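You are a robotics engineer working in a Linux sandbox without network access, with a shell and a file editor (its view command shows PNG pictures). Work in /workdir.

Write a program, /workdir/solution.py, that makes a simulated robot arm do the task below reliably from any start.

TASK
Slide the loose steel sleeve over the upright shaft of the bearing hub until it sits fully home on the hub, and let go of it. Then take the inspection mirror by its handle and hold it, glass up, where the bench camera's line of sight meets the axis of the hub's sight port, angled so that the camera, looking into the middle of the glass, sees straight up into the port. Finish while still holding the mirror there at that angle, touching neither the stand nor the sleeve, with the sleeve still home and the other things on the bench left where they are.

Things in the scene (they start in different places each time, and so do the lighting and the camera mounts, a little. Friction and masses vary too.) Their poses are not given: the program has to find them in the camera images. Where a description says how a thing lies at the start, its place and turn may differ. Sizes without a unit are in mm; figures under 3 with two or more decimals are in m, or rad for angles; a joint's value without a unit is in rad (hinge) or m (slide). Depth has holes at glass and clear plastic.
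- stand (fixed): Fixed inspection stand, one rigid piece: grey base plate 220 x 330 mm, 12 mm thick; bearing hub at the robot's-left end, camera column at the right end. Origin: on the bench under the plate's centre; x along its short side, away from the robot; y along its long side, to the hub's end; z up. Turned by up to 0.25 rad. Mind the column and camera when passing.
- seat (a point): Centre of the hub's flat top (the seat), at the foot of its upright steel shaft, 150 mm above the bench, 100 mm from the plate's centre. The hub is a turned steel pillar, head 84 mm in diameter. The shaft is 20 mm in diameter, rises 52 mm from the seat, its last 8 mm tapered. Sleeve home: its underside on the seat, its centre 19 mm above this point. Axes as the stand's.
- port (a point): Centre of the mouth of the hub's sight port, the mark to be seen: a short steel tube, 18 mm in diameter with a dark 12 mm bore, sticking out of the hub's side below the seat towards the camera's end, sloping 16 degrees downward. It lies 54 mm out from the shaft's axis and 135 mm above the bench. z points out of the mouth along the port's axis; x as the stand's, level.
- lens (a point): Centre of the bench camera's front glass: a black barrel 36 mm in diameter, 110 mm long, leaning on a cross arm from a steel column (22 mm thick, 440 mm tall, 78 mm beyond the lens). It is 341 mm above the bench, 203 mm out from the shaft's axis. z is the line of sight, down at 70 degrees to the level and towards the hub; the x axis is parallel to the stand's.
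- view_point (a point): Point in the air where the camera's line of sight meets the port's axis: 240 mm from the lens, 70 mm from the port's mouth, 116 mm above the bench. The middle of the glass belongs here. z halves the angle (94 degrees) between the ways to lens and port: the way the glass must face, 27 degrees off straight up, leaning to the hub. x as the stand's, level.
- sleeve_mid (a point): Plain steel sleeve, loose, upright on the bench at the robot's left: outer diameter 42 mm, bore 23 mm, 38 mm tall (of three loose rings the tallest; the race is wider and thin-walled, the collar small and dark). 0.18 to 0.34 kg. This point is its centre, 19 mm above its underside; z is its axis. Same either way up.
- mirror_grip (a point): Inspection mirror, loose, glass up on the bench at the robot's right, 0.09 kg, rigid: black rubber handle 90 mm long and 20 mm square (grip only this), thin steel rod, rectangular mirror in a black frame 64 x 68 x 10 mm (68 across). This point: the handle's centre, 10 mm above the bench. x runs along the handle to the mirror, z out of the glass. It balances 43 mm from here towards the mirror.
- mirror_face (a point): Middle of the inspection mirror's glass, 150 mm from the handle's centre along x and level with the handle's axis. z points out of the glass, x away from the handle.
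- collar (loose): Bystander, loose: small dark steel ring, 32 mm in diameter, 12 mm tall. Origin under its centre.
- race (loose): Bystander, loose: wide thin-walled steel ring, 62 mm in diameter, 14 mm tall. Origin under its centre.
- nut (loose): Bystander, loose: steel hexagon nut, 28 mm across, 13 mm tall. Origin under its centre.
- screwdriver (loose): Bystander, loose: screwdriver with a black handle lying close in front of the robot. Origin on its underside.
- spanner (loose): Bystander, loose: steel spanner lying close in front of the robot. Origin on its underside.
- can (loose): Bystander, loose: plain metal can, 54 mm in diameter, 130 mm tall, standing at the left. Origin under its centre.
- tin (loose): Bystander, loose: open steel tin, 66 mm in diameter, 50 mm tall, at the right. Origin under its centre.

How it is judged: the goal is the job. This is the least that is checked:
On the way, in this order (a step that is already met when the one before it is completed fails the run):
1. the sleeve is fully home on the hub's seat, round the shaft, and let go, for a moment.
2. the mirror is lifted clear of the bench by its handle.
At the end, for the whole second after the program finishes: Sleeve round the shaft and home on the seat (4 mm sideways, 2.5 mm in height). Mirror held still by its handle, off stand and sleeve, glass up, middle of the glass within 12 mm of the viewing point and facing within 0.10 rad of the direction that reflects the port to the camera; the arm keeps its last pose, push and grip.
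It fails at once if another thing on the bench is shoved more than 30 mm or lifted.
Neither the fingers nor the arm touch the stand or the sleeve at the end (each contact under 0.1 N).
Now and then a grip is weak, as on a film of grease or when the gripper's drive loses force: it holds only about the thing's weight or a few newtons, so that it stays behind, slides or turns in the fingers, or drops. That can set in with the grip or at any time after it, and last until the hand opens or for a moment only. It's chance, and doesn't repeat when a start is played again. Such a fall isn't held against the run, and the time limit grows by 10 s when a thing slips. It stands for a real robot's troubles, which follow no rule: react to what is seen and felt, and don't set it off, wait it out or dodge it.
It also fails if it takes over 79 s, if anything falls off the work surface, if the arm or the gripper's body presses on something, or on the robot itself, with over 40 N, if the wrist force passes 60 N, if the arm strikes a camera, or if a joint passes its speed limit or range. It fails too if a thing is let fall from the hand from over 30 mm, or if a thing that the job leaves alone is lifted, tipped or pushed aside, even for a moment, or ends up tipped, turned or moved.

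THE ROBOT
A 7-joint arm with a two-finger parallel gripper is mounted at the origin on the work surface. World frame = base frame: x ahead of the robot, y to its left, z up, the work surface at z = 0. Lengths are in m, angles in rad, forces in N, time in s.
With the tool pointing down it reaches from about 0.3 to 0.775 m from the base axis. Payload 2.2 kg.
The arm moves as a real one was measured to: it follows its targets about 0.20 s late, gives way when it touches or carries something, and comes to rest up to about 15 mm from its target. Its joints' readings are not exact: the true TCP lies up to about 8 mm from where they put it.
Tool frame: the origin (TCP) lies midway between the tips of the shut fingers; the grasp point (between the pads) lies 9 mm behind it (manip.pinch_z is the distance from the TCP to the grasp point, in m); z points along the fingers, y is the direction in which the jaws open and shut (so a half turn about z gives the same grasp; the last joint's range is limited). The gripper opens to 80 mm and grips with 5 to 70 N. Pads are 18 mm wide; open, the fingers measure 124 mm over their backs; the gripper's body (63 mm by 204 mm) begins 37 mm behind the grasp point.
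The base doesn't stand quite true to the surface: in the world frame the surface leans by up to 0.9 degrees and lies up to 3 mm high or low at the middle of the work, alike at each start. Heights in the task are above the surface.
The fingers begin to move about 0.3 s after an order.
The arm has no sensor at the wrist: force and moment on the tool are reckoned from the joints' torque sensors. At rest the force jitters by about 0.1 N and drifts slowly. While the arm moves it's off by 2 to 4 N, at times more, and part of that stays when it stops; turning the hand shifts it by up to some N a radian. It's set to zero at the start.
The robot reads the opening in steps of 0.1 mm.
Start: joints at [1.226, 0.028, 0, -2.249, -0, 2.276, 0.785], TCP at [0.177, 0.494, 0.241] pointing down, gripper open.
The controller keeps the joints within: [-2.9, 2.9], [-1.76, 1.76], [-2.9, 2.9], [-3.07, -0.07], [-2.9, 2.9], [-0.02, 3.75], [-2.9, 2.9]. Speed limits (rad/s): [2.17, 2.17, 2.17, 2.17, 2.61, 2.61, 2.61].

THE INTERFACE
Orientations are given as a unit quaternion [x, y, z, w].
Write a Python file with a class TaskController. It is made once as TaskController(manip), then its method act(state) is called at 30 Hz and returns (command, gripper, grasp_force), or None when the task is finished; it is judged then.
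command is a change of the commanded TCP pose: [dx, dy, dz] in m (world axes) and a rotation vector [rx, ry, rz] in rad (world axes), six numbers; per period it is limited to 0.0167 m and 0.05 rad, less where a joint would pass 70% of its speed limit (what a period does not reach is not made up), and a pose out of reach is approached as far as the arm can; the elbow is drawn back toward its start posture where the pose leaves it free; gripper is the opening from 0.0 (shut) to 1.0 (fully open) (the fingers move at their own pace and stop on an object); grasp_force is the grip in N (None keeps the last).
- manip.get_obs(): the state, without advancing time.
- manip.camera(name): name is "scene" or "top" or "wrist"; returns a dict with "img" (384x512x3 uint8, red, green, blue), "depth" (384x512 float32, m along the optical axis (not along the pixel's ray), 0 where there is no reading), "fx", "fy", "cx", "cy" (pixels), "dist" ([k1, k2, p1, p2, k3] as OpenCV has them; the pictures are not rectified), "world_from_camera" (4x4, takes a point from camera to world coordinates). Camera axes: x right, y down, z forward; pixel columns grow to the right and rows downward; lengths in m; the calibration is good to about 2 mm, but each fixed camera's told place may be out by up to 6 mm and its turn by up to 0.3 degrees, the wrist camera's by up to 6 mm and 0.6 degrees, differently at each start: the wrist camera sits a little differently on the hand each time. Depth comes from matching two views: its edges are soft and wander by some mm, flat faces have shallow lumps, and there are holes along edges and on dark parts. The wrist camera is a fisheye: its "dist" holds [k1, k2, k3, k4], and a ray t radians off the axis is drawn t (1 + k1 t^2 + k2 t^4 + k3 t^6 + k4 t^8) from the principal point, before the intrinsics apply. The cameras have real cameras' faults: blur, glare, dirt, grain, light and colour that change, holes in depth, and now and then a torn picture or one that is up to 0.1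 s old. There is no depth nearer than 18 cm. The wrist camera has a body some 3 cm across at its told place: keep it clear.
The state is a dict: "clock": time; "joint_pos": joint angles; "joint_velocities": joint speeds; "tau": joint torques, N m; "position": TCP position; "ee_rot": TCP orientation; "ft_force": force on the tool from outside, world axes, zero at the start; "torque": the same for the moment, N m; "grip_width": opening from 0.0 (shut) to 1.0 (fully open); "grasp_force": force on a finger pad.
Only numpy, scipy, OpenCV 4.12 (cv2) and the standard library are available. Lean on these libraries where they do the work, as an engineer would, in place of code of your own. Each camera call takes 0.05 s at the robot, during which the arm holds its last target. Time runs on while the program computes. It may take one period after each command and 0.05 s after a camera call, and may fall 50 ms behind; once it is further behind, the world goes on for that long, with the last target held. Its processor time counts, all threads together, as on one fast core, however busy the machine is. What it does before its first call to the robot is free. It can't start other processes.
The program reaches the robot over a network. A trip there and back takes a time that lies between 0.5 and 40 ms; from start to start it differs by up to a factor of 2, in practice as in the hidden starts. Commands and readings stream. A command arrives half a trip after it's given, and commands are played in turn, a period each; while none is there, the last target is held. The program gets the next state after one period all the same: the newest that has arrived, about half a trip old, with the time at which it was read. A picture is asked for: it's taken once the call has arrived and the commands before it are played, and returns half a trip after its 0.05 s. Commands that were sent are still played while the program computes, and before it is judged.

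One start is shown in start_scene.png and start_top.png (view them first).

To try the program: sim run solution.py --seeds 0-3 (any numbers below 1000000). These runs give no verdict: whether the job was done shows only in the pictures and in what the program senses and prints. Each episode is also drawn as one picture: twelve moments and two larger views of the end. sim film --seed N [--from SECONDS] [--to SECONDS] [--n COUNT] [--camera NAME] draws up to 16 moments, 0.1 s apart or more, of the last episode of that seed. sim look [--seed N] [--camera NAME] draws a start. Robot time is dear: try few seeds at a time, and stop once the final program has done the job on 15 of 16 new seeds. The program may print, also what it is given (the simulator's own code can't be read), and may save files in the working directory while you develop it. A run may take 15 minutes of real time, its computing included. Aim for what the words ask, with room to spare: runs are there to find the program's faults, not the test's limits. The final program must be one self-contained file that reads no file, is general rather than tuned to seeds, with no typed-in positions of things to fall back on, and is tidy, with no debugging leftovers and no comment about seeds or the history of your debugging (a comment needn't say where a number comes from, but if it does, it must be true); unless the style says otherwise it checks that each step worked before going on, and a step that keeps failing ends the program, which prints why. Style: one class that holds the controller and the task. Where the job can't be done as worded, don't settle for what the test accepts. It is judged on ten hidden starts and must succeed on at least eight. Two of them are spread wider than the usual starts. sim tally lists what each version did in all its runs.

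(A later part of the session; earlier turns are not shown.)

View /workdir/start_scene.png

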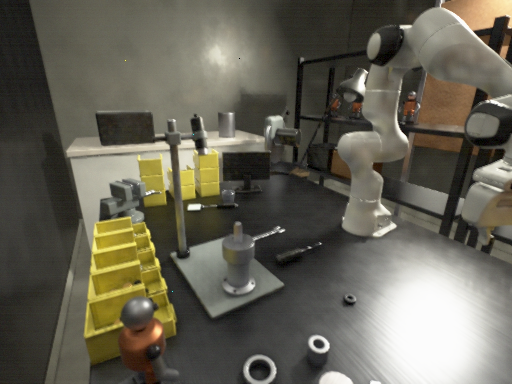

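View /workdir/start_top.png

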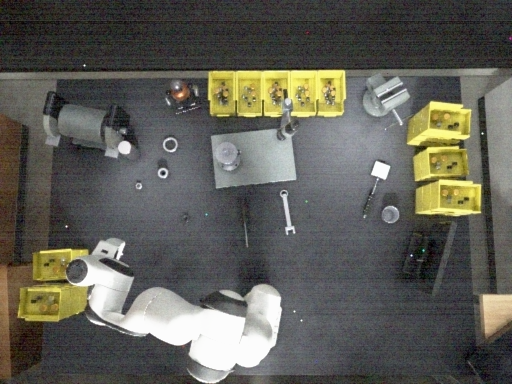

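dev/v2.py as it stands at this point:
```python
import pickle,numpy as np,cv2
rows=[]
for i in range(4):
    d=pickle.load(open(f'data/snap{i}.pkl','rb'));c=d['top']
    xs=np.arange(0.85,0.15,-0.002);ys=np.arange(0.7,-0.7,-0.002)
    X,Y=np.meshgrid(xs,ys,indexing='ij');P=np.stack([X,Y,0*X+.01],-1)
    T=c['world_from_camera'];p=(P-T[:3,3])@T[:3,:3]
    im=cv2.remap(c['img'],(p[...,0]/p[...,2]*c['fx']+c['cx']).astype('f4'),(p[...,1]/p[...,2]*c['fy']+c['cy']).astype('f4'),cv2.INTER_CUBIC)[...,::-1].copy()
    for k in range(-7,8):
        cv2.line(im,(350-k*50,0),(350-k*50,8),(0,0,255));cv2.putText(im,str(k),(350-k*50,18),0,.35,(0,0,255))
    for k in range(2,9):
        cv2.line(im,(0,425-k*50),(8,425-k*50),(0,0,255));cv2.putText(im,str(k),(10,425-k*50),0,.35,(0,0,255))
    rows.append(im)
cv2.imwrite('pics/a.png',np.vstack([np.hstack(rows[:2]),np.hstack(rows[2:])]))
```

```bash
cd /workdir; cat > solution.py <<'E'
"""Fit a sleeve over a hub's shaft, then hold an inspection mirror at the hub's viewing point.

Things are found in the fixed cameras and measured in the wrist camera by fitting their edges.
The thing in the hand and the place it goes to are measured in that same camera, so most of the
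camera's mounting error and of the arm's reading error cancels. Poses are 4x4 matrices, units SI.
"""
from collections import deque
from itertools import product

import cv2
import numpy as np
from scipy.spatial.transform import Rotation
from scipy.stats import norm, qmc

PERIOD = 1 / 30
LAG_TICKS = 7                   # periods by which the arm trails its target
SERVO_GAIN = 2.5                # 1/s, integral gain against friction and sag
MAX_OPENING = 0.080
GRIP_FORCE = 60.0
TOUCH_FORCE = 8.0
TRIES = 5

# Stand, in its own frame.
PLATE = np.array([0.110, 0.165, 0.012])         # half length, half width, thickness
SEAT = np.array([0.0, 0.100, 0.150])
SEAT_RADIUS, SHAFT_RADIUS, SHAFT_HEIGHT, TAPER = 0.042, 0.010, 0.052, 0.008
PORT_SLOPE, SIGHT_SLOPE = np.radians(16), np.radians(70)
VIEW_POINT = np.array([0.0, SEAT[1] - 0.054 - 0.070 * np.cos(PORT_SLOPE),
                       0.135 - 0.070 * np.sin(PORT_SLOPE)])
GLASS_TILT = (SIGHT_SLOPE - PORT_SLOPE) / 2
STAND_RODS = [((0, 0.100, 0.020), (0, 0.100, 0.125), 0.047),         # hub: from, to, radius
              ((0, 0.100, 0.150), (0, 0.100, 0.192), 0.012),         # shaft
              ((0, 0.054, 0.137), (0, 0.070, 0.140), 0.010),         # port
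              ((0, -0.106, 0.350), (0, -0.139, 0.440), 0.022),       # camera
              ((0.078, -0.140, 0.020), (0.078, -0.140, 0.435), 0.016),   # column
              ((0, -0.130, 0.410), (0.130, -0.140, 0.410), 0.022)]   # cross arm

# Sleeve, about its centre.
SLEEVE_RADIUS, BORE_RADIUS, SLEEVE_HALF = 0.021, 0.0115, 0.019
SLEEVE_GRIP_HEIGHT = 0.006                      # of the grasp point above the centre
SLEEVE_BOXES = [((0, 0, 0), (0.021, 0.021, 0.019))]                  # centre, half sizes

# Mirror, about the point of the handle's axis where it is gripped, close to where it balances.
GRIP_OFFSET = 0.032
HANDLE_ENDS = (-0.045 - GRIP_OFFSET, 0.045 - GRIP_OFFSET)
HANDLE_HALF, ROD_RADIUS = 0.010, 0.003
GLASS_X, GLASS_HALF = 0.150 - GRIP_OFFSET, (0.030, 0.0315)
MIRROR_BOXES = [((0.005, 0, 0), (0.095, 0.010, 0.010)), ((GLASS_X, 0, -0.005), (0.032, 0.034, 0.005))]
TIN_HEIGHT = 0.050

# Arm: modified Denavit-Hartenberg rows (a, d, sine of the twist) and spheres (link, x, y, z, r).
DH = [(0, 0.333, 0), (0, 0, -1), (0, 0.316, 1), (0.0825, 0, 1), (-0.0825, 0.384, -1), (0, 0, 1),
      (0.088, 0, 1)]
TCP_OFFSET = 0.2192
JOINT_LOW = np.array([-2.9, -1.76, -2.9, -3.07, -2.9, -0.02, -2.9])
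JOINT_HIGH = np.array([2.9, 1.76, 2.9, -0.07, 2.9, 3.75, 2.9])
JOINT_SPEED = np.array([2.17, 2.17, 2.17, 2.17, 2.61, 2.61, 2.61])
ARM_SPHERES = np.array([
    (2, 0, 0, -0.20, 0.065), (2, 0, 0, -0.09, 0.065), (2, 0.08, 0.05, 0, 0.06), (3, 0, 0, 0.05, 0.06),
    (3, -0.08, 0.08, 0, 0.06), (4, 0, 0, -0.22, 0.058), (4, 0, 0.05, -0.18, 0.045),
    (4, 0, 0.08, -0.13, 0.035), (4, 0, 0.09, -0.07, 0.035), (4, 0, 0.08, 0, 0.052),
    (4, 0, 0.01, 0, 0.055), (5, 0.088, 0.035, 0, 0.048), (5, 0.088, -0.015, 0, 0.048),
    (6, 0, 0, 0.075, 0.047), (6, 0.042, 0.042, 0.083, 0.03)])
HAND_BOXES = [((0, 0, -0.080), (0.0315, 0.102, 0.034)), ((0.065, 0, -0.097), (0.028, 0.018, 0.020))]

POSE_SAMPLES = norm.ppf(qmc.Sobol(6, seed=0).random(2048).clip(0.005, 0.995))
CELL = 0.004                                    # of the maps of the bench
MAP_ORIGIN, MAP_SHAPE = np.array([0.0, -0.75]), (210, 375)


def pose(xyz=(0, 0, 0), rotvec=(0, 0, 0)):
    result = np.eye(4)
    result[:3, :3] = cv2.Rodrigues(np.array(rotvec, float))[0]
    result[:3, 3] = xyz
    return result


def apply(transform, points):
    return np.asarray(points) @ transform[:3, :3].T + transform[:3, 3]


def moved(start, change):
    """The pose shifted, and turned about its own origin, by six numbers in world axes."""
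    result = pose(start[:3, 3] + change[:3], change[3:])
    result[:3, :3] = result[:3, :3] @ start[:3, :3]
    return result


def difference(end, start):
    """The six numbers that move start to end."""
    turn = Rotation.from_matrix(end[:3, :3] @ start[:3, :3].T).as_rotvec()
    return np.r_[end[:3, 3] - start[:3, 3], turn]


def raised(start, height):
    return pose((0, 0, height)) @ start


def heading(of):
    return np.arctan2(of[1, 0], of[0, 0])


def rod_spheres(start, end, radius):
    count = 2 + int(np.linalg.norm(np.subtract(end, start)) / radius)
    return np.c_[np.linspace(start, end, count), np.full(count, radius)]


def placed(transform, spheres):
    return np.c_[apply(transform, spheres[:, :3]), spheres[:, 3]]


def hidden(eye, points, spheres):
    """Which points have a sphere between them and the eye."""
    rays, centres = points - eye, spheres[:, :3] - eye
    length2 = (rays ** 2).sum(1)[:, None]
    dots = rays @ centres.T
    along = np.clip(dots / length2, 0, 1)
    gap2 = (centres ** 2).sum(1) - 2 * along * dots + along ** 2 * length2
    return (gap2 < spheres[:, 3] ** 2).any(1)


def box_distance(points, centre, half):
    excess = np.abs(points - centre) - half
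    return np.linalg.norm(np.maximum(excess, 0), axis=1) + np.minimum(excess.max(1), 0)


def line_edges(start, end, count, bright_left=0):
    """Edge samples, as rows: point, direction, 1 if the left side is the brighter (0: either)."""
    start, step = np.array(start, float), np.subtract(end, start)
    points = start + (np.arange(count)[:, None] + 0.5) / count * step
    return np.c_[points, np.tile(step / np.linalg.norm(step), (count, 1)), np.full(count, bright_left)]


def circle_edges(centre, radius, count, start=0.0, span=2 * np.pi):
    angle = start + (np.arange(count) + 0.5) / count * span
    cos, sin, zero = np.cos(angle), np.sin(angle), np.zeros(count)
    return np.c_[np.c_[cos, sin, zero] * radius + centre, -sin, cos, zero, zero]


def rectangle_edges(centre, half, count):
    corners = np.array([(1, -1, 0), (1, 1, 0), (-1, 1, 0), (-1, -1, 0)]) * (*half, 0) + centre
    return np.vstack([line_edges(corners[i - 1], corners[i], count, 1) for i in range(4)])


def flank_edges(eye, foot, radius, height, count):
    """The sides of an upright cylinder and the near part of its foot, as the eye sees them."""
    offset = eye[:2] - foot[:2]
    if np.hypot(*offset) < 1.3 * radius:
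        return np.empty((0, 7))
    facing, half = np.arctan2(offset[1], offset[0]), np.arccos(radius / np.hypot(*offset))
    feet = [foot + radius * np.array([np.cos(a), np.sin(a), 0]) for a in (facing - half, facing + half)]
    return np.vstack([line_edges(p, p + (0, 0, height), count) for p in feet]
                     + [circle_edges(foot, radius, 2 * count, facing - half, 2 * half)])


class TaskController:
    """The task is a generator that yields one command per period; a failed step raises RuntimeError."""

    DOWN = pose(rotvec=(np.pi, 0, 0))
    STAND_SPHERES = np.vstack([rod_spheres(*rod) for rod in STAND_RODS])
    SLEEVE_SPHERES = rod_spheres((0, 0, -0.010), (0, 0, 0.010), 0.024)
    MIRROR_SPHERES = np.vstack([rod_spheres((HANDLE_ENDS[0], 0, 0), (GLASS_X, 0, 0), 0.013),
                                (GLASS_X, 0, 0, 0.046)])

    def __init__(self, manip):
        self.manip = manip
        self.state = self.tool = None       # latest reading, and the tool's pose in it
        self.goal = self.sent = None        # where the tool should be, and the target given for that
        self.trim = np.zeros(6)
        self.past_goals = deque(maxlen=LAG_TICKS)
        self.past_tools = deque(maxlen=5)
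        self.opening = MAX_OPENING
        self.held_width = None              # jaw opening on the thing in the hand
        self.held_boxes = []                # its (pose in the tool, centre, half sizes)
        self.pick_pose = None               # the tool's pose when it took that thing
        self.mount = None                   # wrist camera in the tool
        self.stand = self.bench = None
        self.clutter = np.empty((0, 3))     # points on the other things
        self.false_sleeves = []
        self.task = self._task()

    def act(self, state):
        self.state = state
        self.tool = pose(state["position"], Rotation.from_quat(state["ee_rot"]).as_rotvec())
        self.past_tools.append(self.tool)
        if self.goal is None:
            self.goal = self.sent = self.tool
        command = next(self.task, None)
        return None if command is None else (command, self.opening / MAX_OPENING, GRIP_FORCE)

    def _say(self, text):
        print(f"{self.state['clock']:5.1f} s  {text}")

    # ------------------------------------------------------------------ the task

    def _task(self):
        for name, step in (("find the stand", self._find_stand), ("fit the sleeve", self._fit_sleeve),
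                           ("aim the mirror", self._aim_mirror)):
            for attempt in range(TRIES):
                try:
                    if attempt:
                        yield from self._recover()
                    yield from step(attempt)
                    break
                except RuntimeError as fault:
                    self._say(f"failed to {name}: {fault}")
            else:
                self._say(f"giving up: could not {name} in {TRIES} tries")
                return
        self._say("done")

    def _recover(self):
        """Put back whatever is still in the hand and withdraw to where the cameras see the bench."""
        if self.stand is None:
            yield from self._wait(0.3)
            return
        self.goal, self.trim = self.tool, difference(self.sent, self.tool)
        if self.held_width:
            yield from self._travel(raised(self.pick_pose, 0.04))
            yield from self._lower(raised(self.pick_pose, -0.004))
        yield from self._release(0.064)
        height = np.clip(0.10 - self.tool[2, 3], 0.04, 0.10)
        yield from self._move(raised(self.goal, height))

    def _find_stand(self, attempt):
        wrist = self._look("wrist", 1)
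        self.mount = np.linalg.inv(self.tool) @ wrist["world_from_camera"]
        top = self._look("top")
        points = self._points(top)
        self.bench = self._bench_plane(points)
        edges = rectangle_edges((0, 0, 0), PLATE[:2], 60)
        for guess in self._match(top, edges, PLATE[2], np.arange(-0.5, 0.5, 0.025)):
            stand = guess @ pose((0, 0, -PLATE[2]))
            on_hub = np.linalg.norm(points - apply(stand, SEAT), axis=1) < SEAT_RADIUS
            if on_hub.sum() > 80:
                self.stand = self._fit(top, self._stand_edges, [stand], (3, 3, 1, 3, 3, 12))[0]
                self._note_clutter([top, self._look("scene")])
                self._say(f"stand at {self.stand[:2, 3].round(3)}, turned {heading(self.stand):.2f}")
                yield from self._tick()
                return
        raise RuntimeError("no plate with a hub on it in the top picture")

    def _fit_sleeve(self, attempt):
        near_hub = np.linalg.norm(self.tool[:3, 3] - apply(self.stand, SEAT)) < 0.16
        if attempt and near_hub and (yield from self._sleeve_is_home()):
            return
        sleeve, upright = yield from self._find_sleeve(attempt)
        if not upright:
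            yield from self._stand_sleeve_up(sleeve)
            sleeve, upright = yield from self._inspect_sleeve(sleeve[:3, 3])
            if not upright:
                raise RuntimeError("the sleeve still lies on its side")
        in_hand = yield from self._pick_sleeve(sleeve)
        yield from self._insert_sleeve(in_hand)
        yield from self._release(0.064)
        if not (yield from self._sleeve_is_home()):
            raise RuntimeError("the sleeve is not on the seat")

    def _find_sleeve(self, attempt):
        views = [self._look("wrist", 1), self._look("scene", 1), self._look("top")]
        place = self._sleeve_in_depth(views)
        if place is None and attempt:
            yield from self._park()
            place = self._sleeve_in_depth([self._look(name) for name in ("wrist", "scene", "top")])
        if place is None:
            self.false_sleeves.clear()
            raise RuntimeError("nothing of the sleeve's size in sight")
        return (yield from self._inspect_sleeve(place))

    def _inspect_sleeve(self, place):
        """Look down on the place; return the sleeve's pose and whether it stands upright."""
        self._forget_clutter(np.r_[place, 0.045][None])
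        grasp = self._best_pose(self._upright_grasps(place), 0.064)
        yield from self._travel(self._best_pose([(raised(grasp, h), 0) for h in (0.15, 0.13, 0.19)], 0.064))
        yield from self._rest()
        view = self._look("wrist")
        found = self._sleeve_in_depth([view], near=place)
        place = place if found is None else found
        level = self._level(place, self._bench_plane(self._points(view), 0.004))
        lying = [level @ pose((0, 0, SLEEVE_RADIUS), np.pi / 2 * np.array([np.cos(a), np.sin(a), 0]))
                 for a in np.arange(0, np.pi, np.pi / 10)]
        sleeve, support = self._fit(view, self._sleeve_edges, [level @ pose((0, 0, SLEEVE_HALF))],
                                    (5, 5, 1, 15, 15, 0))
        if support < 0.75:
            sleeve, support = max((sleeve, support), key=lambda fit: fit[1], *[
                self._fit(view, self._sleeve_edges, lying, (4, 4, 4, 80, 80, 0))])
        if support < 0.45:
            self.false_sleeves.append(place)
            raise RuntimeError("what was taken for the sleeve does not look like it")
        self._note_clutter([view], near=sleeve[:3, 3])
        self._forget_clutter(np.r_[sleeve[:3, 3], 0.036][None])
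        upright = abs(sleeve[2, 2]) > 0.7
        self._say(f"sleeve at {sleeve[:3, 3].round(3)}, {'upright' if upright else 'on its side'}")
        return sleeve, upright

    def _upright_grasps(self, centre):
        """Poses, each with its cost, in which the hand can take an upright sleeve from above."""
        bearing = np.arctan2(centre[1], centre[0])
        easiest = (bearing + heading(self.stand)) / 2
        tip = centre + (0, 0, SLEEVE_GRIP_HEIGHT - self.manip.pinch_z)
        return [(pose(tip, (0, 0, yaw)) @ self.DOWN, 0.004 * abs(yaw - easiest))
                for yaw in easiest + np.radians(np.arange(-90, 106, 15))]

    def _stand_sleeve_up(self, sleeve):
        """Take a lying sleeve with the hand leaning one way and set it down leaning the other."""
        centre, reach = sleeve[:3, 3], pose((0, 0, self.manip.pinch_z))
        axis = np.arctan2(sleeve[1, 2], sleeve[0, 2])
        options = []
        for yaw, leans in product((axis, axis + np.pi), ((-0.8, 0.6), (0.6, -0.8), (-0.9, 0.3),
                                                         (0.3, -0.9), (-0.9, 0.1), (0.1, -0.9))):
            take, leave = (pose(centre, (0, 0, yaw)) @ pose(rotvec=(0, lean, 0)) @ self.DOWN @ reach
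                           for lean in leans)
            room = min(self._route_room([self.goal, raised(take, 0.07), take, leave], 0.064)[0][2:])
            options.append((min(room, 0.012) + 0.01 * abs(leans[0] - leans[1]), take, leave))
        _, take, leave = max(options, key=lambda option: option[0])
        self.opening = 0.070
        yield from self._travel(raised(take, 0.07))
        yield from self._rest()
        seen, support = self._fit(self._look("wrist"), self._sleeve_edges, [sleeve], (3, 3, 3, 30, 30, 0))
        shift = pose((seen[:3, 3] - centre) * (1, 1, 0) * (support > 0.45))
        yield from self._move(shift @ raised(take, 0.04), servo=1)
        yield from self._grasp(shift @ take, 2 * SLEEVE_RADIUS)
        yield from self._move(raised(self.goal, 0.035))
        yield from self._move(raised(leave, 0.035))
        self.pick_pose = leave
        yield from self._lower(raised(leave, -0.004))
        yield from self._release(0.076)
        yield from self._move(raised(self.goal, 0.08))

    def _pick_sleeve(self, sleeve):
        """Grip the upright sleeve and return its pose in the tool."""
        self.opening = 0.068
        grasp = self._best_pose(self._upright_grasps(sleeve[:3, 3]), self.opening)
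        yield from self._travel(raised(grasp, 0.055))
        yield from self._rest()
        closer, support = self._fit(self._look("wrist"), self._sleeve_edges, [sleeve], (3, 3, 1, 10, 10, 0))
        if support > 0.45:
            grasp, sleeve = pose(closer[:3, 3] - sleeve[:3, 3]) @ grasp, closer
        yield from self._grasp(grasp, 2 * SLEEVE_RADIUS)
        centre = apply(np.linalg.inv(self.pick_pose), sleeve[:3, 3])
        in_hand = pose(centre * (1, 0, 1)) @ np.linalg.inv(self.pick_pose) @ pose(self.pick_pose[:3, 3]) \
            @ pose(rotvec=(0, 0, heading(self.pick_pose)))
        self.held_boxes = [(in_hand, *box) for box in SLEEVE_BOXES]
        return in_hand

    def _over_shaft(self, in_hand, height):
        """The tool's pose that holds the sleeve on the shaft's axis, that high above home."""
        centre = apply(self.stand, SEAT + (0, 0, SLEEVE_HALF + height))
        tool = self.stand @ self.DOWN
        axis = (tool @ in_hand)[:3, 2]
        tool = pose(rotvec=np.cross(axis, self.stand[:3, 2])) @ tool
        return pose(centre - (tool @ in_hand)[:3, 3]) @ tool

    def _insert_sleeve(self, in_hand):
        yield from self._travel(self._over_shaft(in_hand, SHAFT_HEIGHT + 0.035))
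        spread = (2, 3, 2, 10, 25, 0)
        for _ in range(3):
            yield from self._rest()
            view = self._look("wrist")
            in_hand = self._sleeve_in_hand(view, in_hand, spread)
            self._measure_stand(view, placed(view["tool"] @ in_hand, self.SLEEVE_SPHERES))
            self.held_boxes = []
            yield from self._move(self._over_shaft(in_hand, SHAFT_HEIGHT + 0.008), 0.05, servo=1)
            yield from self._settle(0.0012, 1.5, axes=(1, 1, 0.3))
            home = self._over_shaft(in_hand, 0)
            yield from self._lower(raised(home, -0.010), free=0.012)
            if self.tool[2, 3] - home[2, 3] > 0.008:
                yield from self._wiggle(home)
            yield from self._rest()
            view = self._look("wrist")
            spread = (1.5, 1.5, 2, 10, 25, 0)
            sleeve = view["tool"] @ self._sleeve_in_hand(view, in_hand, spread)
            error = apply(np.linalg.inv(self.stand), sleeve[:3, 3]) - SEAT - (0, 0, SLEEVE_HALF)
            self._say(f"sleeve lowered to {(1000 * error).round(1)} mm from home")
            if error[2] < 0.015 and np.hypot(*error[:2]) < 0.008:
                return
            yield from self._move(self._over_shaft(in_hand, SHAFT_HEIGHT + 0.035), 0.12)
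        raise RuntimeError("the sleeve does not go over the shaft")

    def _wiggle(self, home):
        """Spiral outward while pressing lightly, until the caught sleeve finds the shaft."""
        centre, caught = self.goal, self.tool[2, 3]
        for t in np.arange(0, 2.5, PERIOD):
            self.goal = pose(0.005 * t * np.array([np.cos(8 * t), np.sin(8 * t), 0])) @ centre
            yield from self._tick()
            if self.tool[2, 3] < caught - 0.005:
                self.goal = pose((*(self.tool - home)[:2, 3], 0)) @ raised(home, centre[2, 3] - home[2, 3])
                yield from self._lower(pose((*(self.tool - home)[:2, 3], -0.010)) @ home)
                return

    def _sleeve_in_hand(self, view, in_hand, spread):
        expected = view["tool"] @ in_hand
        sleeve, support = self._fit(view, self._sleeve_edges, [expected], spread)
        if support < 0.6:
            slipped = [expected @ pose((0, 0, z), (0, pitch, 0))
                       for z, pitch in product((-0.014, -0.007, 0, 0.007), (-0.25, 0, 0.25))]
            other, other_support = self._fit(view, self._sleeve_edges, slipped, (3, 3, 3, 10, 80, 0))
            if other_support > max(support + 0.15, 0.5):
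                self._say("the sleeve has moved in the fingers")
                sleeve = other
            elif support < 0.3:
                return in_hand
        return np.linalg.inv(view["tool"]) @ sleeve

    def _measure_stand(self, view, blockers):
        stand, support = self._fit(view, self._stand_edges, [self.stand], (5, 5, 5, 12, 12, 12), blockers)
        if support < 0.4:
            raise RuntimeError("the stand does not show in the wrist camera")
        self.stand = stand

    def _sleeve_is_home(self):
        above = self.stand @ pose(SEAT + (0, 0, 0.085)) @ self.DOWN
        yield from self._move(raised(self.goal, max(above[2, 3] - self.goal[2, 3], 0)))
        yield from self._move(above)
        yield from self._rest()
        view = self._look("wrist")
        home = self.stand @ pose(SEAT + (0, 0, SLEEVE_HALF))
        self._measure_stand(view, placed(home, self.SLEEVE_SPHERES))
        home = self.stand @ pose(SEAT + (0, 0, SLEEVE_HALF))
        sleeve, support = self._fit(view, self._sleeve_edges, [home], (1.5, 1.5, 3, 10, 10, 0))
        error = difference(sleeve, home)[:3]
        self._say(f"sleeve seen {(1000 * error).round(1)} mm from home, edge support {support:.2f}")
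        return support > 0.45 and np.abs(error).max() < 0.005

    def _aim_mirror(self, attempt):
        mirror = yield from self._find_mirror(attempt)
        in_hand = yield from self._pick_mirror(mirror)
        glass = pose(VIEW_POINT, (-GLASS_TILT, 0, 0))
        to_grip = pose((-GLASS_X, 0, 0))
        staging = pose((-0.020, -0.015, 0.030)) @ glass
        yield from self._travel(self.stand @ staging @ to_grip @ np.linalg.inv(in_hand))
        good_looks = 0
        for _ in range(8):
            yield from self._rest()
            view = self._look("wrist")
            in_hand = self._mirror_in_hand(view, in_hand)
            self._measure_stand(view, placed(view["tool"] @ in_hand, self.MIRROR_SPHERES))
            target = self.stand @ glass @ to_grip
            error = difference(view["tool"] @ in_hand @ np.linalg.inv(to_grip), self.stand @ glass)
            offset, angle = np.linalg.norm(error[:3]), np.linalg.norm(error[3:])
            self._say(f"glass {1000 * offset:.1f} mm and {angle:.3f} rad from the viewing pose")
            if offset < 0.004 and angle < 0.03:
                good_looks += 1
                if good_looks == 2:
                    return
                yield from self._wait(0.5)
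            else:
                good_looks = 0
                yield from self._move(target @ np.linalg.inv(in_hand), 0.06, servo=1)
                yield from self._settle(0.0015, 2.0)
        if offset > 0.007 or angle > 0.05:
            raise RuntimeError("the mirror does not settle at the viewing point")

    def _find_mirror(self, attempt):
        if attempt:
            yield from self._park()
        top = self._look("top")
        edges = self._mirror_edges(np.array([0, 0, 2.0]))
        edges = edges[edges[:, 6] != 0]
        guesses = self._match(top, edges, HANDLE_HALF, np.arange(-np.pi, np.pi, 0.07))
        mirror, support = self._fit(top, self._mirror_edges, guesses[:3], (2, 2, 1, 5, 5, 30))
        if support < 0.4:
            raise RuntimeError("no mirror, glass up, in the top picture")
        self._note_clutter([top, self._look("scene")])
        self._forget_clutter(placed(mirror, self.MIRROR_SPHERES + (0, 0, 0, 0.018)))
        self._say(f"mirror at {mirror[:2, 3].round(3)}, turned {heading(mirror):.2f}")
        return mirror

    def _park(self):
        """Swing the arm out to the side it is on, out of the fixed cameras' way."""
        side = 1 if self.tool[1, 3] > self.stand[1, 3] + 0.05 else -1
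        bearing = heading(self.stand) * 0 + side * 1.2
        yield from self._travel(pose(rotvec=(0, 0, bearing)) @ pose((0.36, 0, 0.25)) @ self.DOWN)
        yield from self._rest()

    def _handle_grasp(self, mirror):
        """The grasp of the handle with most room: rolled or higher if the tin is under the hand."""
        options = [(mirror @ pose((along, 0, 0.003 + lift), (roll, 0, 0)) @ self.DOWN
                    @ pose((0, 0, self.manip.pinch_z)), 0.03 * abs(roll) + 1.2 * lift + 0.2 * abs(along))
                   for roll, (along, lift) in product((0, -0.07, 0.07, -0.14, 0.14),
                                                      ((0, 0), (0, 0.003), (-0.015, 0), (-0.030, 0)))]
        return self._best_pose(options, self.opening, enough=0.012)

    def _pick_mirror(self, mirror):
        """Grip the mirror's handle, lift it and return its pose in the tool."""
        self.opening = 0.050
        above = mirror @ self.DOWN
        yield from self._travel(self._best_pose(
            [(raised(above, h) @ pose((back, 0, 0)), 0.05 * (0.075 - h - back))
             for h, back in product((0.075, 0.055, 0.04), (0, -0.02))], self.opening))
        yield from self._rest()
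        view = self._look("wrist")
        mirror, support = self._fit(view, self._mirror_edges, [mirror], (6, 6, 5, 15, 25, 30))
        if support < 0.45:
            raise RuntimeError("the mirror does not show in the wrist camera")
        grasp = self._handle_grasp(mirror)
        yield from self._move(raised(grasp, 0.035), 0.12, servo=1)
        yield from self._grasp(grasp, 2 * HANDLE_HALF)
        in_hand = np.linalg.inv(self.pick_pose) @ mirror
        in_hand = pose(in_hand[:3, 3] * (1, 0, 1), (0, -np.arcsin(in_hand[2, 0]), 0)) @ self.DOWN
        self.held_boxes = [(in_hand, *box) for box in MIRROR_BOXES]
        yield from self._move(raised(self.goal, 0.04))
        yield from self._rest()
        return self._mirror_in_hand(self._look("wrist"), in_hand, (2, 3, 2, 15, 15, 15))

    def _mirror_in_hand(self, view, in_hand, spread=(1, 1, 1, 5, 15, 5)):
        expected = view["tool"] @ in_hand
        mirror, support = self._fit(view, self._mirror_edges, [expected], spread)
        change = np.linalg.inv(expected) @ mirror
        if support < 0.45 or abs(change[2, 0]) > 0.06:
            raise RuntimeError("the mirror has moved in the fingers")
        return np.linalg.inv(view["tool"]) @ mirror

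    # ------------------------------------------------------------------ moving

    def _tick(self, servo=0):
        """One period. Along the axes set in servo, the arm's error is integrated into the trim."""
        self.past_goals.append(self.goal)
        self.trim += SERVO_GAIN * PERIOD * servo * difference(self.past_goals[0], self.tool)
        self.trim = np.clip(self.trim, -np.repeat((0.025, 0.08), 3), np.repeat((0.025, 0.08), 3))
        command = difference(moved(self.goal, self.trim), self.sent)
        command /= max(1, np.linalg.norm(command[:3]) / 0.016, np.linalg.norm(command[3:]) / 0.048)
        self.sent = moved(self.sent, command)
        yield command
        if self.held_width and self.state["grip_width"] * MAX_OPENING < self.held_width - 0.007:
            self.held_width, self.held_boxes = None, []
            raise RuntimeError("it slipped out of the fingers")

    def _wait(self, seconds):
        for _ in range(round(seconds / PERIOD)):
            yield from self._tick()

    def _is_still(self):
        change = difference(self.tool, self.past_tools[0])
        return np.linalg.norm(change[:3]) < 0.0007 and np.linalg.norm(change[3:]) < 0.004

    def _rest(self):
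        """Wait until the arm stands still enough for a picture."""
        for tick in range(45):
            if tick > LAG_TICKS and self._is_still():
                return
            yield from self._tick()

    def _move(self, end, speed=0.22, servo=0, least_time=0.0):
        """Move the goal in a straight line. Without servo the trim fades, as friction changes sides."""
        start, change = self.goal, difference(end, self.goal)
        distance = np.linalg.norm(change[:3])
        seconds = max(distance / speed, np.sqrt(distance / 0.25), np.linalg.norm(change[3:]) / 0.75,
                      least_time, PERIOD)
        axes = np.ones(6)
        axes[:3] -= (change[:3] / max(distance, 0.01)) ** 2     # lag along the way is no error
        for u in np.linspace(0, 1, int(seconds / PERIOD) + 2)[1:]:
            self.goal = moved(start, u * u * (3 - 2 * u) * change)
            if not servo:
                self.trim *= 0.9
            yield from self._tick(servo * axes)

    def _settle(self, tolerance, seconds, axes=(1, 1, 1)):
        """Servo until the tool is at its goal, or the time is up."""
        for _ in range(round(seconds / PERIOD)):
            error = difference(self.goal, self.tool)
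            drift = difference(self.tool, self.past_tools[0])
            arrived = np.linalg.norm(drift[:3]) < 0.002
            if arrived and np.linalg.norm(error[:3] * axes) < tolerance and np.linalg.norm(error[3:]) < 0.015:
                return
            yield from self._tick(np.array([1, 1, arrived, 1, 1, 1]))

    def _lower(self, end, free=0.0):
        """Go down to the end pose or until something pushes back; servo over the first free metres."""
        start, change = self.goal, difference(end, self.goal)
        unloaded = self.state["ft_force"][2]
        ticks = max(int(np.linalg.norm(change[:3]) / 0.045 / PERIOD), 1)
        for tick in range(1, ticks + LAG_TICKS + 3):
            self.goal = moved(start, min(tick / ticks, 1) * change)
            in_air = start[2, 3] - self.tool[2, 3] < free
            yield from self._tick(in_air * np.array([1, 1, 0, 1, 1, 1]))
            if self.state["ft_force"][2] - unloaded > TOUCH_FORCE:
                self.goal = raised(self.goal, max(self.tool[2, 3] - 0.010 - self.goal[2, 3], 0))
                return

    def _grasp(self, grasp, width):
        yield from self._move(raised(grasp, 0.003), 0.08, servo=1)
        self.goal = grasp
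        yield from self._settle(0.002, 1.0)
        self.opening = 0.0
        for _ in range(50):
            yield from self._tick()
            if self.state["grasp_force"] > 0.6 * GRIP_FORCE:
                break
        yield from self._wait(0.1)
        self.pick_pose = self.tool
        found = self.state["grip_width"] * MAX_OPENING
        if abs(found - width) > 0.005:
            raise RuntimeError(f"the fingers closed to {1000 * found:.0f} mm, not {1000 * width:.0f} mm")
        self.held_width = found

    def _release(self, opening):
        """Take the load off the hand and open it."""
        self.held_width, self.held_boxes = None, []
        self.opening = opening
        self.goal, self.trim = self.tool, np.zeros(6)
        for _ in range(45):
            yield from self._tick()
            if self.state["grip_width"] * MAX_OPENING > opening - 0.006:
                return

    # ------------------------------------------------------------------ keeping clear

    @staticmethod
    def _links(joints):
        frames, frame = [], np.eye(4)
        for (a, d, twist), angle in zip(DH, joints):
            c, s, flat = np.cos(angle), np.sin(angle), 1 - abs(twist)
            frame = frame @ np.array([[c, -s, 0, a], [s * flat, c * flat, -twist, -twist * d],
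                                      [s * twist, c * twist, flat, flat * d], [0, 0, 0, 1]])
            frames.append(frame)
        return np.array(frames)

    def _joints_for(self, tool, joints):
        """The joint angles that the arm is likely to reach the pose with, or None."""
        joints = joints * (1, 1, 0.85, 1, 1, 1, 1)
        for _ in range(15):
            links = self._links(joints)
            tip = links[6] @ pose((0, 0, TCP_OFFSET), (0, 0, -np.pi / 4))
            error = difference(tool, tip)
            if np.abs(error).max() < 0.002:
                inside = np.all((joints > JOINT_LOW + 0.04) & (joints < JOINT_HIGH - 0.04))
                return joints if inside else None
            axes = links[:, :3, 2]
            jacobian = np.c_[np.cross(axes, tip[:3, 3] - links[:, :3, 3]), axes].T
            step = jacobian.T @ np.linalg.solve(jacobian @ jacobian.T + 1e-4 * np.eye(6), error)
            joints = joints + step / max(1, np.abs(step).max() / 0.6)
        return None

    def _arm_spheres(self, joints):
        links = self._links(joints)[ARM_SPHERES[:, 0].astype(int)]
        centres = np.einsum("nij,nj->ni", links[:, :3, :3], ARM_SPHERES[:, 1:4]) + links[:, :3, 3]
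        return np.c_[centres, ARM_SPHERES[:, 4]]

    def _room(self, tool, joints, opening):
        """The least distance from the arm, the hand and its load to the stand and the clutter."""
        if joints is None:
            return -1.0
        near = self.clutter[np.abs(self.clutter - tool[:3, 3]).max(1) < 0.24]
        things = np.vstack([placed(self.stand, self.STAND_SPHERES), np.c_[near, np.zeros(len(near))]])
        arm = self._arm_spheres(joints)
        tall = things[things[:, 2] > 0.08]
        room = (np.linalg.norm(arm[:, None, :3] - tall[:, :3], axis=2) - arm[:, 3:] - tall[:, 3]).min()
        local = apply(np.linalg.inv(tool), things[:, :3])
        fingers = [((0, 0, -0.010), (0.010, opening / 2 + 0.012, 0.010)),
                   ((0, 0, -0.033), (0.011, opening / 2 + 0.022, 0.013))]
        for centre, half in HAND_BOXES + fingers:
            room = min(room, (box_distance(local, centre, half) - things[:, 3]).min())
        for in_hand, centre, half in self.held_boxes:
            distance = box_distance(apply(np.linalg.inv(in_hand), local), centre, half)
            room = min(room, (distance - things[:, 3]).min())
        return room

    def _best_pose(self, options, opening, enough=0.025):
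        """Of the (pose, cost) options, the one with the best balance of room and cost."""
        best, best_worth = None, -np.inf
        for tool, cost in sorted(options, key=lambda option: option[1]):
            if enough - cost <= best_worth:
                break
            joints = self._joints_for(tool, self._posture(tool))
            worth = min(self._room(tool, joints, opening), enough) - cost
            if worth > best_worth:
                best, best_worth = tool, worth
        if best_worth < -0.5:
            raise RuntimeError("it lies out of the arm's reach")
        return best

    @staticmethod
    def _posture(tool):
        """Joint angles from which to search for those of a pose with the hand pointing down."""
        bearing = np.arctan2(tool[1, 3], tool[0, 3])
        twist = (bearing - heading(tool) + np.pi / 4 + np.pi) % (2 * np.pi) - np.pi
        return np.array([bearing, 0.2, 0, -2.2, 0, 2.4, twist])

    def _route_room(self, route, opening):
        """For each leg of the route, the least room on it and the time that the joints need for it."""
        joints, rooms, times = np.array(self.state["joint_pos"]), [], []
        opening = self.held_width or opening
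        for start, end in zip(route, route[1:]):
            change = difference(end, start)
            count = 1 + int(np.linalg.norm(change[:3]) / 0.04 + np.linalg.norm(change[3:]) / 0.4)
            room, time = np.inf, 0.0
            for u in np.linspace(0, 1, count + 1)[1:]:
                tool = moved(start, u * change)
                reached = self._joints_for(tool, joints)
                room = min(room, self._room(tool, reached, opening))
                if reached is None:
                    break
                time = max(time, count * np.max(np.abs(reached - joints) / JOINT_SPEED) / 0.4)
                joints = reached
            rooms.append(room)
            times.append(time)
        return rooms, times

    def _routes(self, start, end):
        """Ways from start to end, simplest first: over the top, or round the robot's side of the stand."""
        low, high = sorted((start[2, 3], end[2, 3]))

        def at(tool, height):
            return raised(tool, height - tool[2, 3])

        def in_lane(tool, lane, height):
            ahead = apply(np.linalg.inv(self.stand), tool[:3, 3])[0] + lane
            level = pose(tool[:3, 3] - max(ahead, 0) * self.stand[:3, 0], (0, 0, heading(self.stand)))
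            return at(level @ self.DOWN, height)

        if low > 0.05:
            yield [start, end]
        for height in (max(high, 0.11), max(high, 0.17), max(high, 0.26)):
            yield [start, at(start, height), at(end, height), end]
        for lane, height in product((0.16, 0.20), (0.11, 0.16)):
            out, back = in_lane(start, lane, max(height, start[2, 3])), in_lane(end, lane, height)
            yield [start, out, back, at(end, max(end[2, 3], 0.07)), end]
            yield [start, at(start, max(start[2, 3], height)), out, back, at(end, max(end[2, 3], height)), end]

    def _travel(self, end):
        """Take the first route with room to spare, or else the one with most."""
        ends = [self._room(tool, self._joints_for(tool, self._posture(tool)), self.held_width or self.opening)
                for tool in (self.goal, end)]
        best = None
        for route in self._routes(self.goal, end):
            route = [b for a, b in zip([None] + route, route) if a is None or not np.allclose(a, b, atol=1e-4)]
            if len(route) < 2:
                return
            rooms, times = self._route_room(route, self.opening)
            wanted = np.full(len(rooms), 0.035)
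            wanted[0] = min(wanted[0], ends[0] - 0.002)
            wanted[-1] = min(wanted[-1], ends[1] - 0.004)
            spare = np.min(rooms - wanted)
            if best is None or spare > best[0]:
                best = (spare, min(rooms), route, times)
            if spare >= 0:
                break
        spare, room, route, times = best
        if spare < 0 and room < 0:
            raise RuntimeError("there is no clear way there")
        for waypoint, time in zip(route[1:], times):
            yield from self._move(waypoint, least_time=time)

    def _note_clutter(self, views, near=None):
        """Keep what stands on the bench as columns of points: everywhere, or anew around a place."""
        cells = []
        for view in views:
            heights = self._height_map(view)
            rows, columns = np.nonzero(heights > (0.008 if view["name"] == "wrist" else 0.027))
            tops = heights[rows, columns]
            if view["name"] == "top":       # it flattens thin rims such as the tin's
                tops = np.maximum(tops, TIN_HEIGHT)
            cells.append(np.c_[MAP_ORIGIN + CELL * np.c_[rows, columns], tops])
        cells = np.vstack(cells)
        cells[:, 2] += np.c_[cells[:, :2], np.ones(len(cells))] @ self.bench
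        points = np.vstack([cells[cells[:, 2] > drop] - (0, 0, drop) for drop in np.arange(0, 0.2, 0.03)])
        points = points[np.unique(np.round(points / 0.008), axis=0, return_index=True)[1]]
        if near is not None:
            old_gap = np.linalg.norm(self.clutter[:, :2] - near[:2], axis=1)
            new_gap = np.linalg.norm(points[:, :2] - near[:2], axis=1)
            points = np.vstack([self.clutter[old_gap > 0.075], points[new_gap < 0.12]])
        self.clutter = points

    def _forget_clutter(self, spheres):
        """Drop the points above and below the spheres, which stand for the thing to be taken."""
        gaps = np.linalg.norm(self.clutter[:, None, :2] - spheres[:, :2], axis=2) - spheres[:, 3]
        self.clutter = self.clutter[gaps.min(1) > 0]

    # ------------------------------------------------------------------ seeing

    def _look(self, name, frames=3):
        """A view: the median of a few frames, against grain and torn pictures, and its gradients."""
        shots = [self.manip.camera(name) for _ in range(frames)]
        view = dict(shots[frames // 2], name=name)
        greys = [cv2.cvtColor(shot["img"], cv2.COLOR_RGB2GRAY) for shot in shots]
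        depths = [shot["depth"] for shot in shots]
        grey, view["depth"] = (x[0] if frames == 1 else
                               np.maximum(np.minimum(x[0], x[1]), np.minimum(np.maximum(x[0], x[1]), x[2]))
                               for x in (greys, depths))
        grey = cv2.GaussianBlur(grey.astype(np.float32), (0, 0), 0.8)
        view["gradient"] = cv2.merge([cv2.Sobel(grey, cv2.CV_32F, *d, scale=1 / 8) for d in ((1, 0), (0, 1))])
        view["noise"] = max(float(np.median(np.abs(view["gradient"][60:280:3, 130:380:3]))), 0.2)
        view["K"] = np.array([[view["fx"], 0, view["cx"]], [0, view["fy"], view["cy"]], [0, 0, 1]])
        view["eye"] = view["world_from_camera"][:3, 3]
        if name == "wrist" and self.mount is not None:
            view["tool"] = view["world_from_camera"] @ np.linalg.inv(self.mount)
        return view

    @staticmethod
    def _project(view, points):
        local = apply(np.linalg.inv(view["world_from_camera"]), points)
        local[:, 2] = np.maximum(local[:, 2], 1e-3)
        if view["name"] == "wrist":
            flat = local[:, None, :2] / local[:, None, 2:]
            return cv2.fisheye.distortPoints(flat, view["K"], view["dist"])[:, 0]
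        return cv2.projectPoints(local, np.zeros(3), np.zeros(3), view["K"], view["dist"])[0][:, 0]

    @staticmethod
    def _points(view):
        """The view's depth readings over the bench, in the world."""
        if "points" not in view:
            step = 1 if view["name"] == "top" else 2
            rows, columns = step * np.array(np.nonzero(view["depth"][::step, ::step]))
            if not len(rows):
                return np.empty((0, 3))
            pixels = np.c_[columns, rows].astype(np.float32)[:, None]
            undistort = cv2.fisheye.undistortPoints if view["name"] == "wrist" else cv2.undistortPoints
            flat = undistort(pixels, view["K"], view["dist"])[:, 0]
            local = np.c_[flat, np.ones(len(flat))] * view["depth"][rows, columns, None]
            points = apply(view["world_from_camera"], local[np.abs(flat).max(1) < 4])
            cells = (points[:, :2] - MAP_ORIGIN) / CELL
            view["points"] = points[np.all((cells > 0) & (cells < np.subtract(MAP_SHAPE, 1)), axis=1)]
        return view["points"]

    def _bench_plane(self, points, tolerance=0.008):
        """(a, b, c) of the bench's surface z = a x + b y + c."""
        points = points[::5]
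        if self.stand is not None:
            points = points[~self._over_plate(points, 0.01)]
        points = points[np.abs(points[:, 2]) < 0.04]
        if len(points) < 200:
            if self.bench is None:
                raise RuntimeError("the bench does not show in the depth picture")
            return self.bench
        terms = np.c_[points[:, :2], np.ones(len(points))]
        plane = np.array([0, 0, np.median(points[:, 2])])
        for band in (4 * tolerance, 2 * tolerance, tolerance, tolerance):
            flat = np.abs(terms @ plane - points[:, 2]) < band
            plane = np.linalg.lstsq(terms[flat], points[flat, 2], rcond=None)[0]
        return plane

    def _over_plate(self, points, margin=0.0):
        return np.all(np.abs(apply(np.linalg.inv(self.stand), points)[:, :2]) < PLATE[:2] + margin, axis=1)

    def _level(self, place, plane):
        """A pose on the bench, or on the stand's plate, under the place."""
        height = plane @ (*place[:2], 1) + PLATE[2] * self._over_plate(np.array([[*place[:2], 0]]))[0]
        return pose((*place[:2], height), (plane[1], -plane[0], 0))

    def _height_map(self, view):
        """Heights above the bench or plate, without the robot and the stand; NaN where unseen."""
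        if "heights" not in view:
            points = self._points(view)
            plane = self._bench_plane(points)
            heights = points[:, 2] - np.c_[points[:, :2], np.ones(len(points))] @ plane
            heights -= PLATE[2] * self._over_plate(points, 0.008)
            spheres = np.vstack([placed(self.stand, self.STAND_SPHERES + (0, 0, 0, 0.015)),
                                 self._arm_spheres(self.state["joint_pos"]) + (0, 0, 0, 0.03),
                                 placed(self.tool, rod_spheres((0, -0.08, -0.07), (0, 0.08, -0.07), 0.075))])
            spheres = spheres[np.linalg.norm(spheres[:, :3] - view["eye"], axis=1) > spheres[:, 3] + 0.03]
            keep = (heights < 0.22) & (np.hypot(points[:, 0], points[:, 1]) > 0.22)
            suspect = keep & (heights > 0.015)
            keep[suspect] = ~hidden(view["eye"], points[suspect], spheres)
            cells = np.round((points[keep, :2] - MAP_ORIGIN) / CELL).astype(int)
            view["heights"] = np.full(MAP_SHAPE, np.nan, np.float32)
            np.fmax.at(view["heights"], tuple(cells.T), heights[keep])
        return view["heights"]

    def _sleeve_in_depth(self, views, near=None):
        """The centre of the lone lump that best has the sleeve's width and height, or None."""
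        radius = CELL * np.hypot(*np.mgrid[-12:13, -12:13])
        disc = (radius < SLEEVE_RADIUS).astype(np.float32)
        around = ((radius > 0.030) & (radius < 0.046)).astype(np.float32)
        total = np.zeros(MAP_SHAPE)
        for view in views:
            heights = self._height_map(view)
            seen = np.nan_to_num(heights)
            heights = np.where(np.isnan(heights), cv2.dilate(seen, np.ones((3, 3))), seen)
            lump = np.interp(heights, (0.018, 0.032, 0.047, 0.060), (0, 1, 1, -1)).astype(np.float32)
            total += (cv2.filter2D(lump, -1, disc / disc.sum())
                      - 2 * cv2.filter2D(np.abs(lump), -1, around / around.sum()))
        places = MAP_ORIGIN + CELL * np.moveaxis(np.indices(MAP_SHAPE), 0, -1)
        total[np.linalg.norm(places, axis=2) > 0.80] = 0
        for place in self.false_sleeves:
            total[np.linalg.norm(places - place[:2], axis=2) < 0.03] = 0
        if near is not None:
            total[np.linalg.norm(places - near[:2], axis=2) > 0.04] = 0
        if total.max() < 0.2:
            return None
        place = places[np.unravel_index(total.argmax(), MAP_SHAPE)]
        return apply(self._level(place, self.bench), (0, 0, SLEEVE_HALF))

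    def _match(self, view, edges, height, headings):
        """The poses, best first, at which a flat outline at that height matches the picture."""
        centre = np.r_[MAP_ORIGIN + CELL * np.divide(MAP_SHAPE, 2), 0]
        cells = np.array([(0, 0), (MAP_SHAPE[1], 0), MAP_SHAPE[::-1], (0, MAP_SHAPE[0])], np.float32)
        corners = np.c_[MAP_ORIGIN + CELL * cells[:, ::-1], np.ones(4)]
        corners[:, 2] = corners @ self.bench + height
        warp = cv2.getPerspectiveTransform(self._project(view, corners).astype(np.float32), cells)
        axes = np.diff(self._project(view, centre + [(0, 0, 0), (0.01, 0, 0), (0.01, 0.01, 0)]), axis=0)
        field = cv2.warpPerspective(view["gradient"], warp, MAP_SHAPE[::-1])
        field = field @ (axes / np.linalg.norm(axes, axis=1)[:, None]).T
        field = (field / (np.linalg.norm(field, axis=2)[..., None] + 4 * view["noise"])).astype(np.float32)
        size = int(np.linalg.norm(edges[:, :2], axis=1).max() / CELL) + 2
        field = cv2.copyMakeBorder(field, size, size, size, size, cv2.BORDER_CONSTANT)
        reach = np.linalg.norm(MAP_ORIGIN + CELL * np.moveaxis(np.indices(MAP_SHAPE), 0, -1), axis=2)
        found = []
        for angle in headings:
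            turn = pose(rotvec=(0, 0, angle))[:2, :2]
            spots = np.round(edges[:, :2] @ turn.T / CELL).astype(int) + size
            template = np.zeros((2 * size + 1, 2 * size + 1, 2), np.float32)
            np.add.at(template, tuple(spots.T), (edges[:, [4, 3]] * (-1, 1) * edges[:, 6:]) @ turn.T)
            scores = cv2.matchTemplate(field, template, cv2.TM_CCORR) * ((reach > 0.25) & (reach < 0.80))
            cell = np.unravel_index(scores.argmax(), MAP_SHAPE)
            found.append((scores[cell], angle, MAP_ORIGIN + CELL * np.array(cell)))
        found.sort(key=lambda match: -match[0])
        return [pose((*place, self.bench @ (*place, 1) + height), (self.bench[1], -self.bench[0], 0))
                @ pose(rotvec=(0, 0, angle)) for _, angle, place in found]

    def _stand_edges(self, eye):
        plate = rectangle_edges((0, 0, PLATE[2]), PLATE[:2], 24)
        edges = [plate[~hidden(eye, plate[:, :3], self.STAND_SPHERES)]]
        if eye[2] > SEAT[2] + 0.08:
            rim = circle_edges(SEAT, SEAT_RADIUS, 64)
            shaft = self.STAND_SPHERES[self.STAND_SPHERES[:, 3] == STAND_RODS[1][2]]
            edges += [rim[~hidden(eye, rim[:, :3], shaft)],
                      flank_edges(eye, SEAT, SHAFT_RADIUS, SHAFT_HEIGHT - TAPER, 6)]
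        return np.vstack(edges)

    @staticmethod
    def _sleeve_edges(eye):
        face = np.array([0, 0, np.copysign(SLEEVE_HALF, eye[2])])
        flanks = flank_edges(eye, -face, SLEEVE_RADIUS, 2 * face[2], 9)
        if abs(eye[2]) < 2 * SLEEVE_HALF:
            return np.vstack([flanks, flank_edges(eye, face, SLEEVE_RADIUS, -2 * face[2], 9)[18:]])
        return np.vstack([flanks, circle_edges(face, SLEEVE_RADIUS, 40), circle_edges(face, BORE_RADIUS, 28)])

    @staticmethod
    def _mirror_edges(eye):
        back, front = HANDLE_ENDS
        rod_end, half = GLASS_X - 0.045, HANDLE_HALF
        return np.vstack([
            rectangle_edges((GLASS_X, 0, 0), GLASS_HALF, 18),
            line_edges((front + 0.01, -ROD_RADIUS, 0), (rod_end, -ROD_RADIUS, 0), 12, 1),
            line_edges((rod_end, ROD_RADIUS, 0), (front + 0.01, ROD_RADIUS, 0), 12, 1),
            line_edges((back + 0.01, half, half / 2), (front, half, half / 2), 12, 1),
            line_edges((front, -half, half / 2), (back + 0.01, -half, half / 2), 12, 1)])

    def _visible_edges(self, view, model, at, blockers):
        edges = model(apply(np.linalg.inv(at), view["eye"]))
        points = apply(at, edges[:, :3])
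        pixels = self._project(view, points)
        keep = np.all((pixels > 4) & (pixels < np.subtract(view["depth"].shape[::-1], 5)), axis=1)
        if view["name"] == "wrist":
            keep &= np.linalg.norm(pixels - view["K"][:2, 2], axis=1) < 1.3 * view["fx"]
            ray = apply(np.linalg.inv(view["tool"]), points) - self.mount[:3, 3]
            keep &= ray[:, 0] > -0.88 * ray[:, 2]       # the hand's body hides what is further back
            gap = self.state["grip_width"] * MAX_OPENING / 2
            fingers = np.array([(0, side * (gap + y), z, 0.009) for side in (-1, 1)
                                for y, z in ((0.008, -0.004), (0.009, -0.016), (0.018, -0.028))])
            keep &= ~hidden(view["eye"], points, placed(view["tool"], fingers))
        if blockers is not None:
            keep &= ~hidden(view["eye"], points, blockers)
        return edges[keep]

    def _linearise(self, view, edges, at, spread):
        """The edges' pixels, their normals, and how the pixels move per spread of each pose number."""
        points, unit = edges[:, :3], np.eye(3)
        steps = [0 * points, edges[:, 3:6], *(0 * points + unit[:, None]), *np.cross(unit[:, None], points)]
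        pixels = self._project(view, apply(at, np.vstack([points + 1e-4 * step for step in steps])))
        pixels = pixels.reshape(8, -1, 2)
        along = pixels[1] - pixels[0]
        normals = along[:, ::-1] * (1, -1) / (np.linalg.norm(along, axis=1)[:, None] + 1e-12)
        return pixels[0], normals, (pixels[2:] - pixels[0]) / 1e-4 * spread[:, None, None]

    @staticmethod
    def _contrast(view, pixels, normals, sides):
        """The gradient across the edges at the pixels (any number by edges), in units of the noise."""
        gradient = cv2.remap(view["gradient"], pixels.astype(np.float32), None, cv2.INTER_LINEAR)
        across = (gradient[..., 0] * normals[:, 0] + gradient[..., 1] * normals[:, 1]) / view["noise"]
        return np.where(sides == 0, np.abs(across), np.maximum(across, 0))

    def _fit(self, view, model, guesses, spread, blockers=None):
        """Fit a model's edges to a view, near the best of the guessed poses.

        The spread is how far a guess may be off, in mm and mrad along the model's own axes.
        Returns the pose, and the share of the model's visible edges that the picture supports.
        """
        spread = np.array(spread) / 1000
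        samples = POSE_SAMPLES[:max(len(POSE_SAMPLES) // len(guesses), 512)]
        starts = []
        for guess in guesses:
            edges = self._visible_edges(view, model, guess, blockers)
            if len(edges) < 15:
                continue
            pixels, normals, motion = self._linearise(view, edges, guess, spread)
            contrast = self._contrast(view, pixels + np.tensordot(samples, motion, 1), normals, edges[:, 6])
            scores = (contrast / (contrast + 5)).mean(1) - 0.002 * (samples ** 2).sum(1)
            starts += [(scores[i], guess, samples[i]) for i in np.argsort(-scores)[:4 if len(guesses) == 1 else 2]]
        starts.sort(key=lambda start: -start[0])
        fits = [self._refine(view, model, guess, offset, spread, blockers) for _, guess, offset in starts[:4]]
        return max(fits, key=lambda fit: fit[0])[1:] if fits else (guesses[0], 0.0)

    def _refine(self, view, model, guess, offset, spread, blockers):
        """Pull the model's edges onto the nearest ones in the picture; return score, pose, support."""
        at = guess @ pose(*(offset * spread).reshape(2, 3))
        edges = self._visible_edges(view, model, at, blockers)
        if len(edges) < 15:
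            return -np.inf, at, 0.0
        for reach in (5, 4, 3, 2.5, 2, 2):
            pixels, normals, motion = self._linearise(view, edges, at, spread)
            shifts = np.arange(-reach, reach + 0.1, 0.25)
            probes = pixels + shifts[:, None, None] * normals
            along = 1.5 * normals[:, ::-1] * (1, -1)
            contrast = sum(self._contrast(view, probes + k * along, normals, edges[:, 6]) for k in (-1, 0, 1)) / 3
            contrast = cv2.GaussianBlur(contrast, (1, 9), 0)
            peaks = (contrast[1:-1] >= contrast[:-2]) & (contrast[1:-1] > contrast[2:])
            peaks = peaks * contrast[1:-1]
            best = (peaks * np.exp(-(shifts[1:-1, None] / reach) ** 2)).argmax(0)
            residual, strength = shifts[1:-1][best], peaks[best, np.arange(len(best))]
            jacobian = (motion * normals).sum(2).T
            step = np.zeros(6)
            for _ in range(3):
                weight = strength / (strength + 5) / (1 + ((residual - jacobian @ step) / (0.35 * reach)) ** 2)
                step = np.linalg.solve(jacobian.T * weight @ jacobian + np.eye(6),
                                       jacobian.T * weight @ residual - offset)
            offset = offset + step
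            at = guess @ pose(*(offset * spread).reshape(2, 3))
        close = np.abs(residual - jacobian @ step) < 1.2
        score = np.mean(close * strength / (strength + 5)) - 0.002 * offset @ offset
        return score, at, np.mean(close & (strength > 2))
E
cat > dev/off.py <<'E'
import sys;sys.path.insert(0,'/workdir')
import pickle,numpy as np,cv2,time,importlib
import solution as S
from solution import *
cv2.setNumThreads(1)
np.set_printoptions(precision=4,suppress=True,linewidth=200)
class M:
    pinch_z=.0088
    def __init__(s,d): s.d=d
    def camera(s,n): return s.d[n]
def ctl(d,st):
    c=TaskController(M(d));setst(c,st);return c
def setst(c,st):
    c.state=st;c.tool=pose(st['position'],Rotation.from_quat(st['ee_rot']).as_rotvec());c.goal=c.sent=c.tool
def draw(c,view,items,zoom=None,size=512,txt=''):
    im=view['img'][...,::-1]; px=[]
    for model,at,bl in items:
        e=c._visible_edges(view,model,at,bl)
        if len(e): px.append(c._project(view,apply(at,e[:,:3])))
    px=np.vstack(px) if px else np.array([[0,0],[511,383.]])
    lo,hi=px.min(0),px.max(0);h=max(hi-lo)/2+14;ce=(lo+hi)/2;k=size/(2*h)
    A=np.array([[k,0,size/2-k*ce[0]],[0,k,size/2-k*ce[1]]])
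    im=cv2.warpAffine(im,A,(size,size),flags=cv2.INTER_CUBIC)
    if im.max()<200: im=cv2.convertScaleAbs(im,alpha=230/im.max())
    for p in px@A[:,:2].T+A[:,2]: cv2.circle(im,tuple(np.round(p).astype(int)),1,(0,0,255),-1)
    cv2.putText(im,txt,(3,14),0,.45,(0,255,255));return im
def sheet(ims,n,f):
    ims=list(ims)
    while len(ims)%n: ims.append(ims[0]*0)
    cv2.imwrite(f,np.vstack([np.hstack(ims[k:k+n]) for k in range(0,len(ims),n)]))
E
cat > dev/t1.py <<'E'
from off import *
ims=[]
for i in range(20):
    d=pickle.load(open(f'data/snap{i}.pkl','rb'));c=ctl(d,d['st'])
    t=time.time();list(c._find_stand(0));t1=time.time()
    views=[c._look(n,1) for n in('wrist','scene','top')]
    p=c._sleeve_in_depth(views);t2=time.time()
    g=c._find_mirror(0)
    try: next(g)
    except StopIteration as e: m=e.value
    t3=time.time();print(i,p,'%.2f %.2f %.2f'%(t1-t,t2-t1,t3-t2),len(c.clutter),c.bench)
    top=views[2];im=cv2.resize(top['img'][...,::-1],None,fx=1.5,fy=1.5)
    for q in c._project(top,c.clutter): cv2.circle(im,tuple((q*1.5).astype(int)),0,(255,0,0))
    for mod,at in((c._stand_edges,c.stand),(c._mirror_edges,m),(c._sleeve_edges,pose(p))):
        for q in c._project(top,apply(at,c._visible_edges(top,mod,at,None)[:,:3])): cv2.circle(im,tuple((q*1.5).astype(int)),0,(0,0,255))
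    ims.append(im[140:400,160:660])
sheet(ims,4,'pics/a.png')
E
OMP_NUM_THREADS=1 python3 dev/t1.py
```

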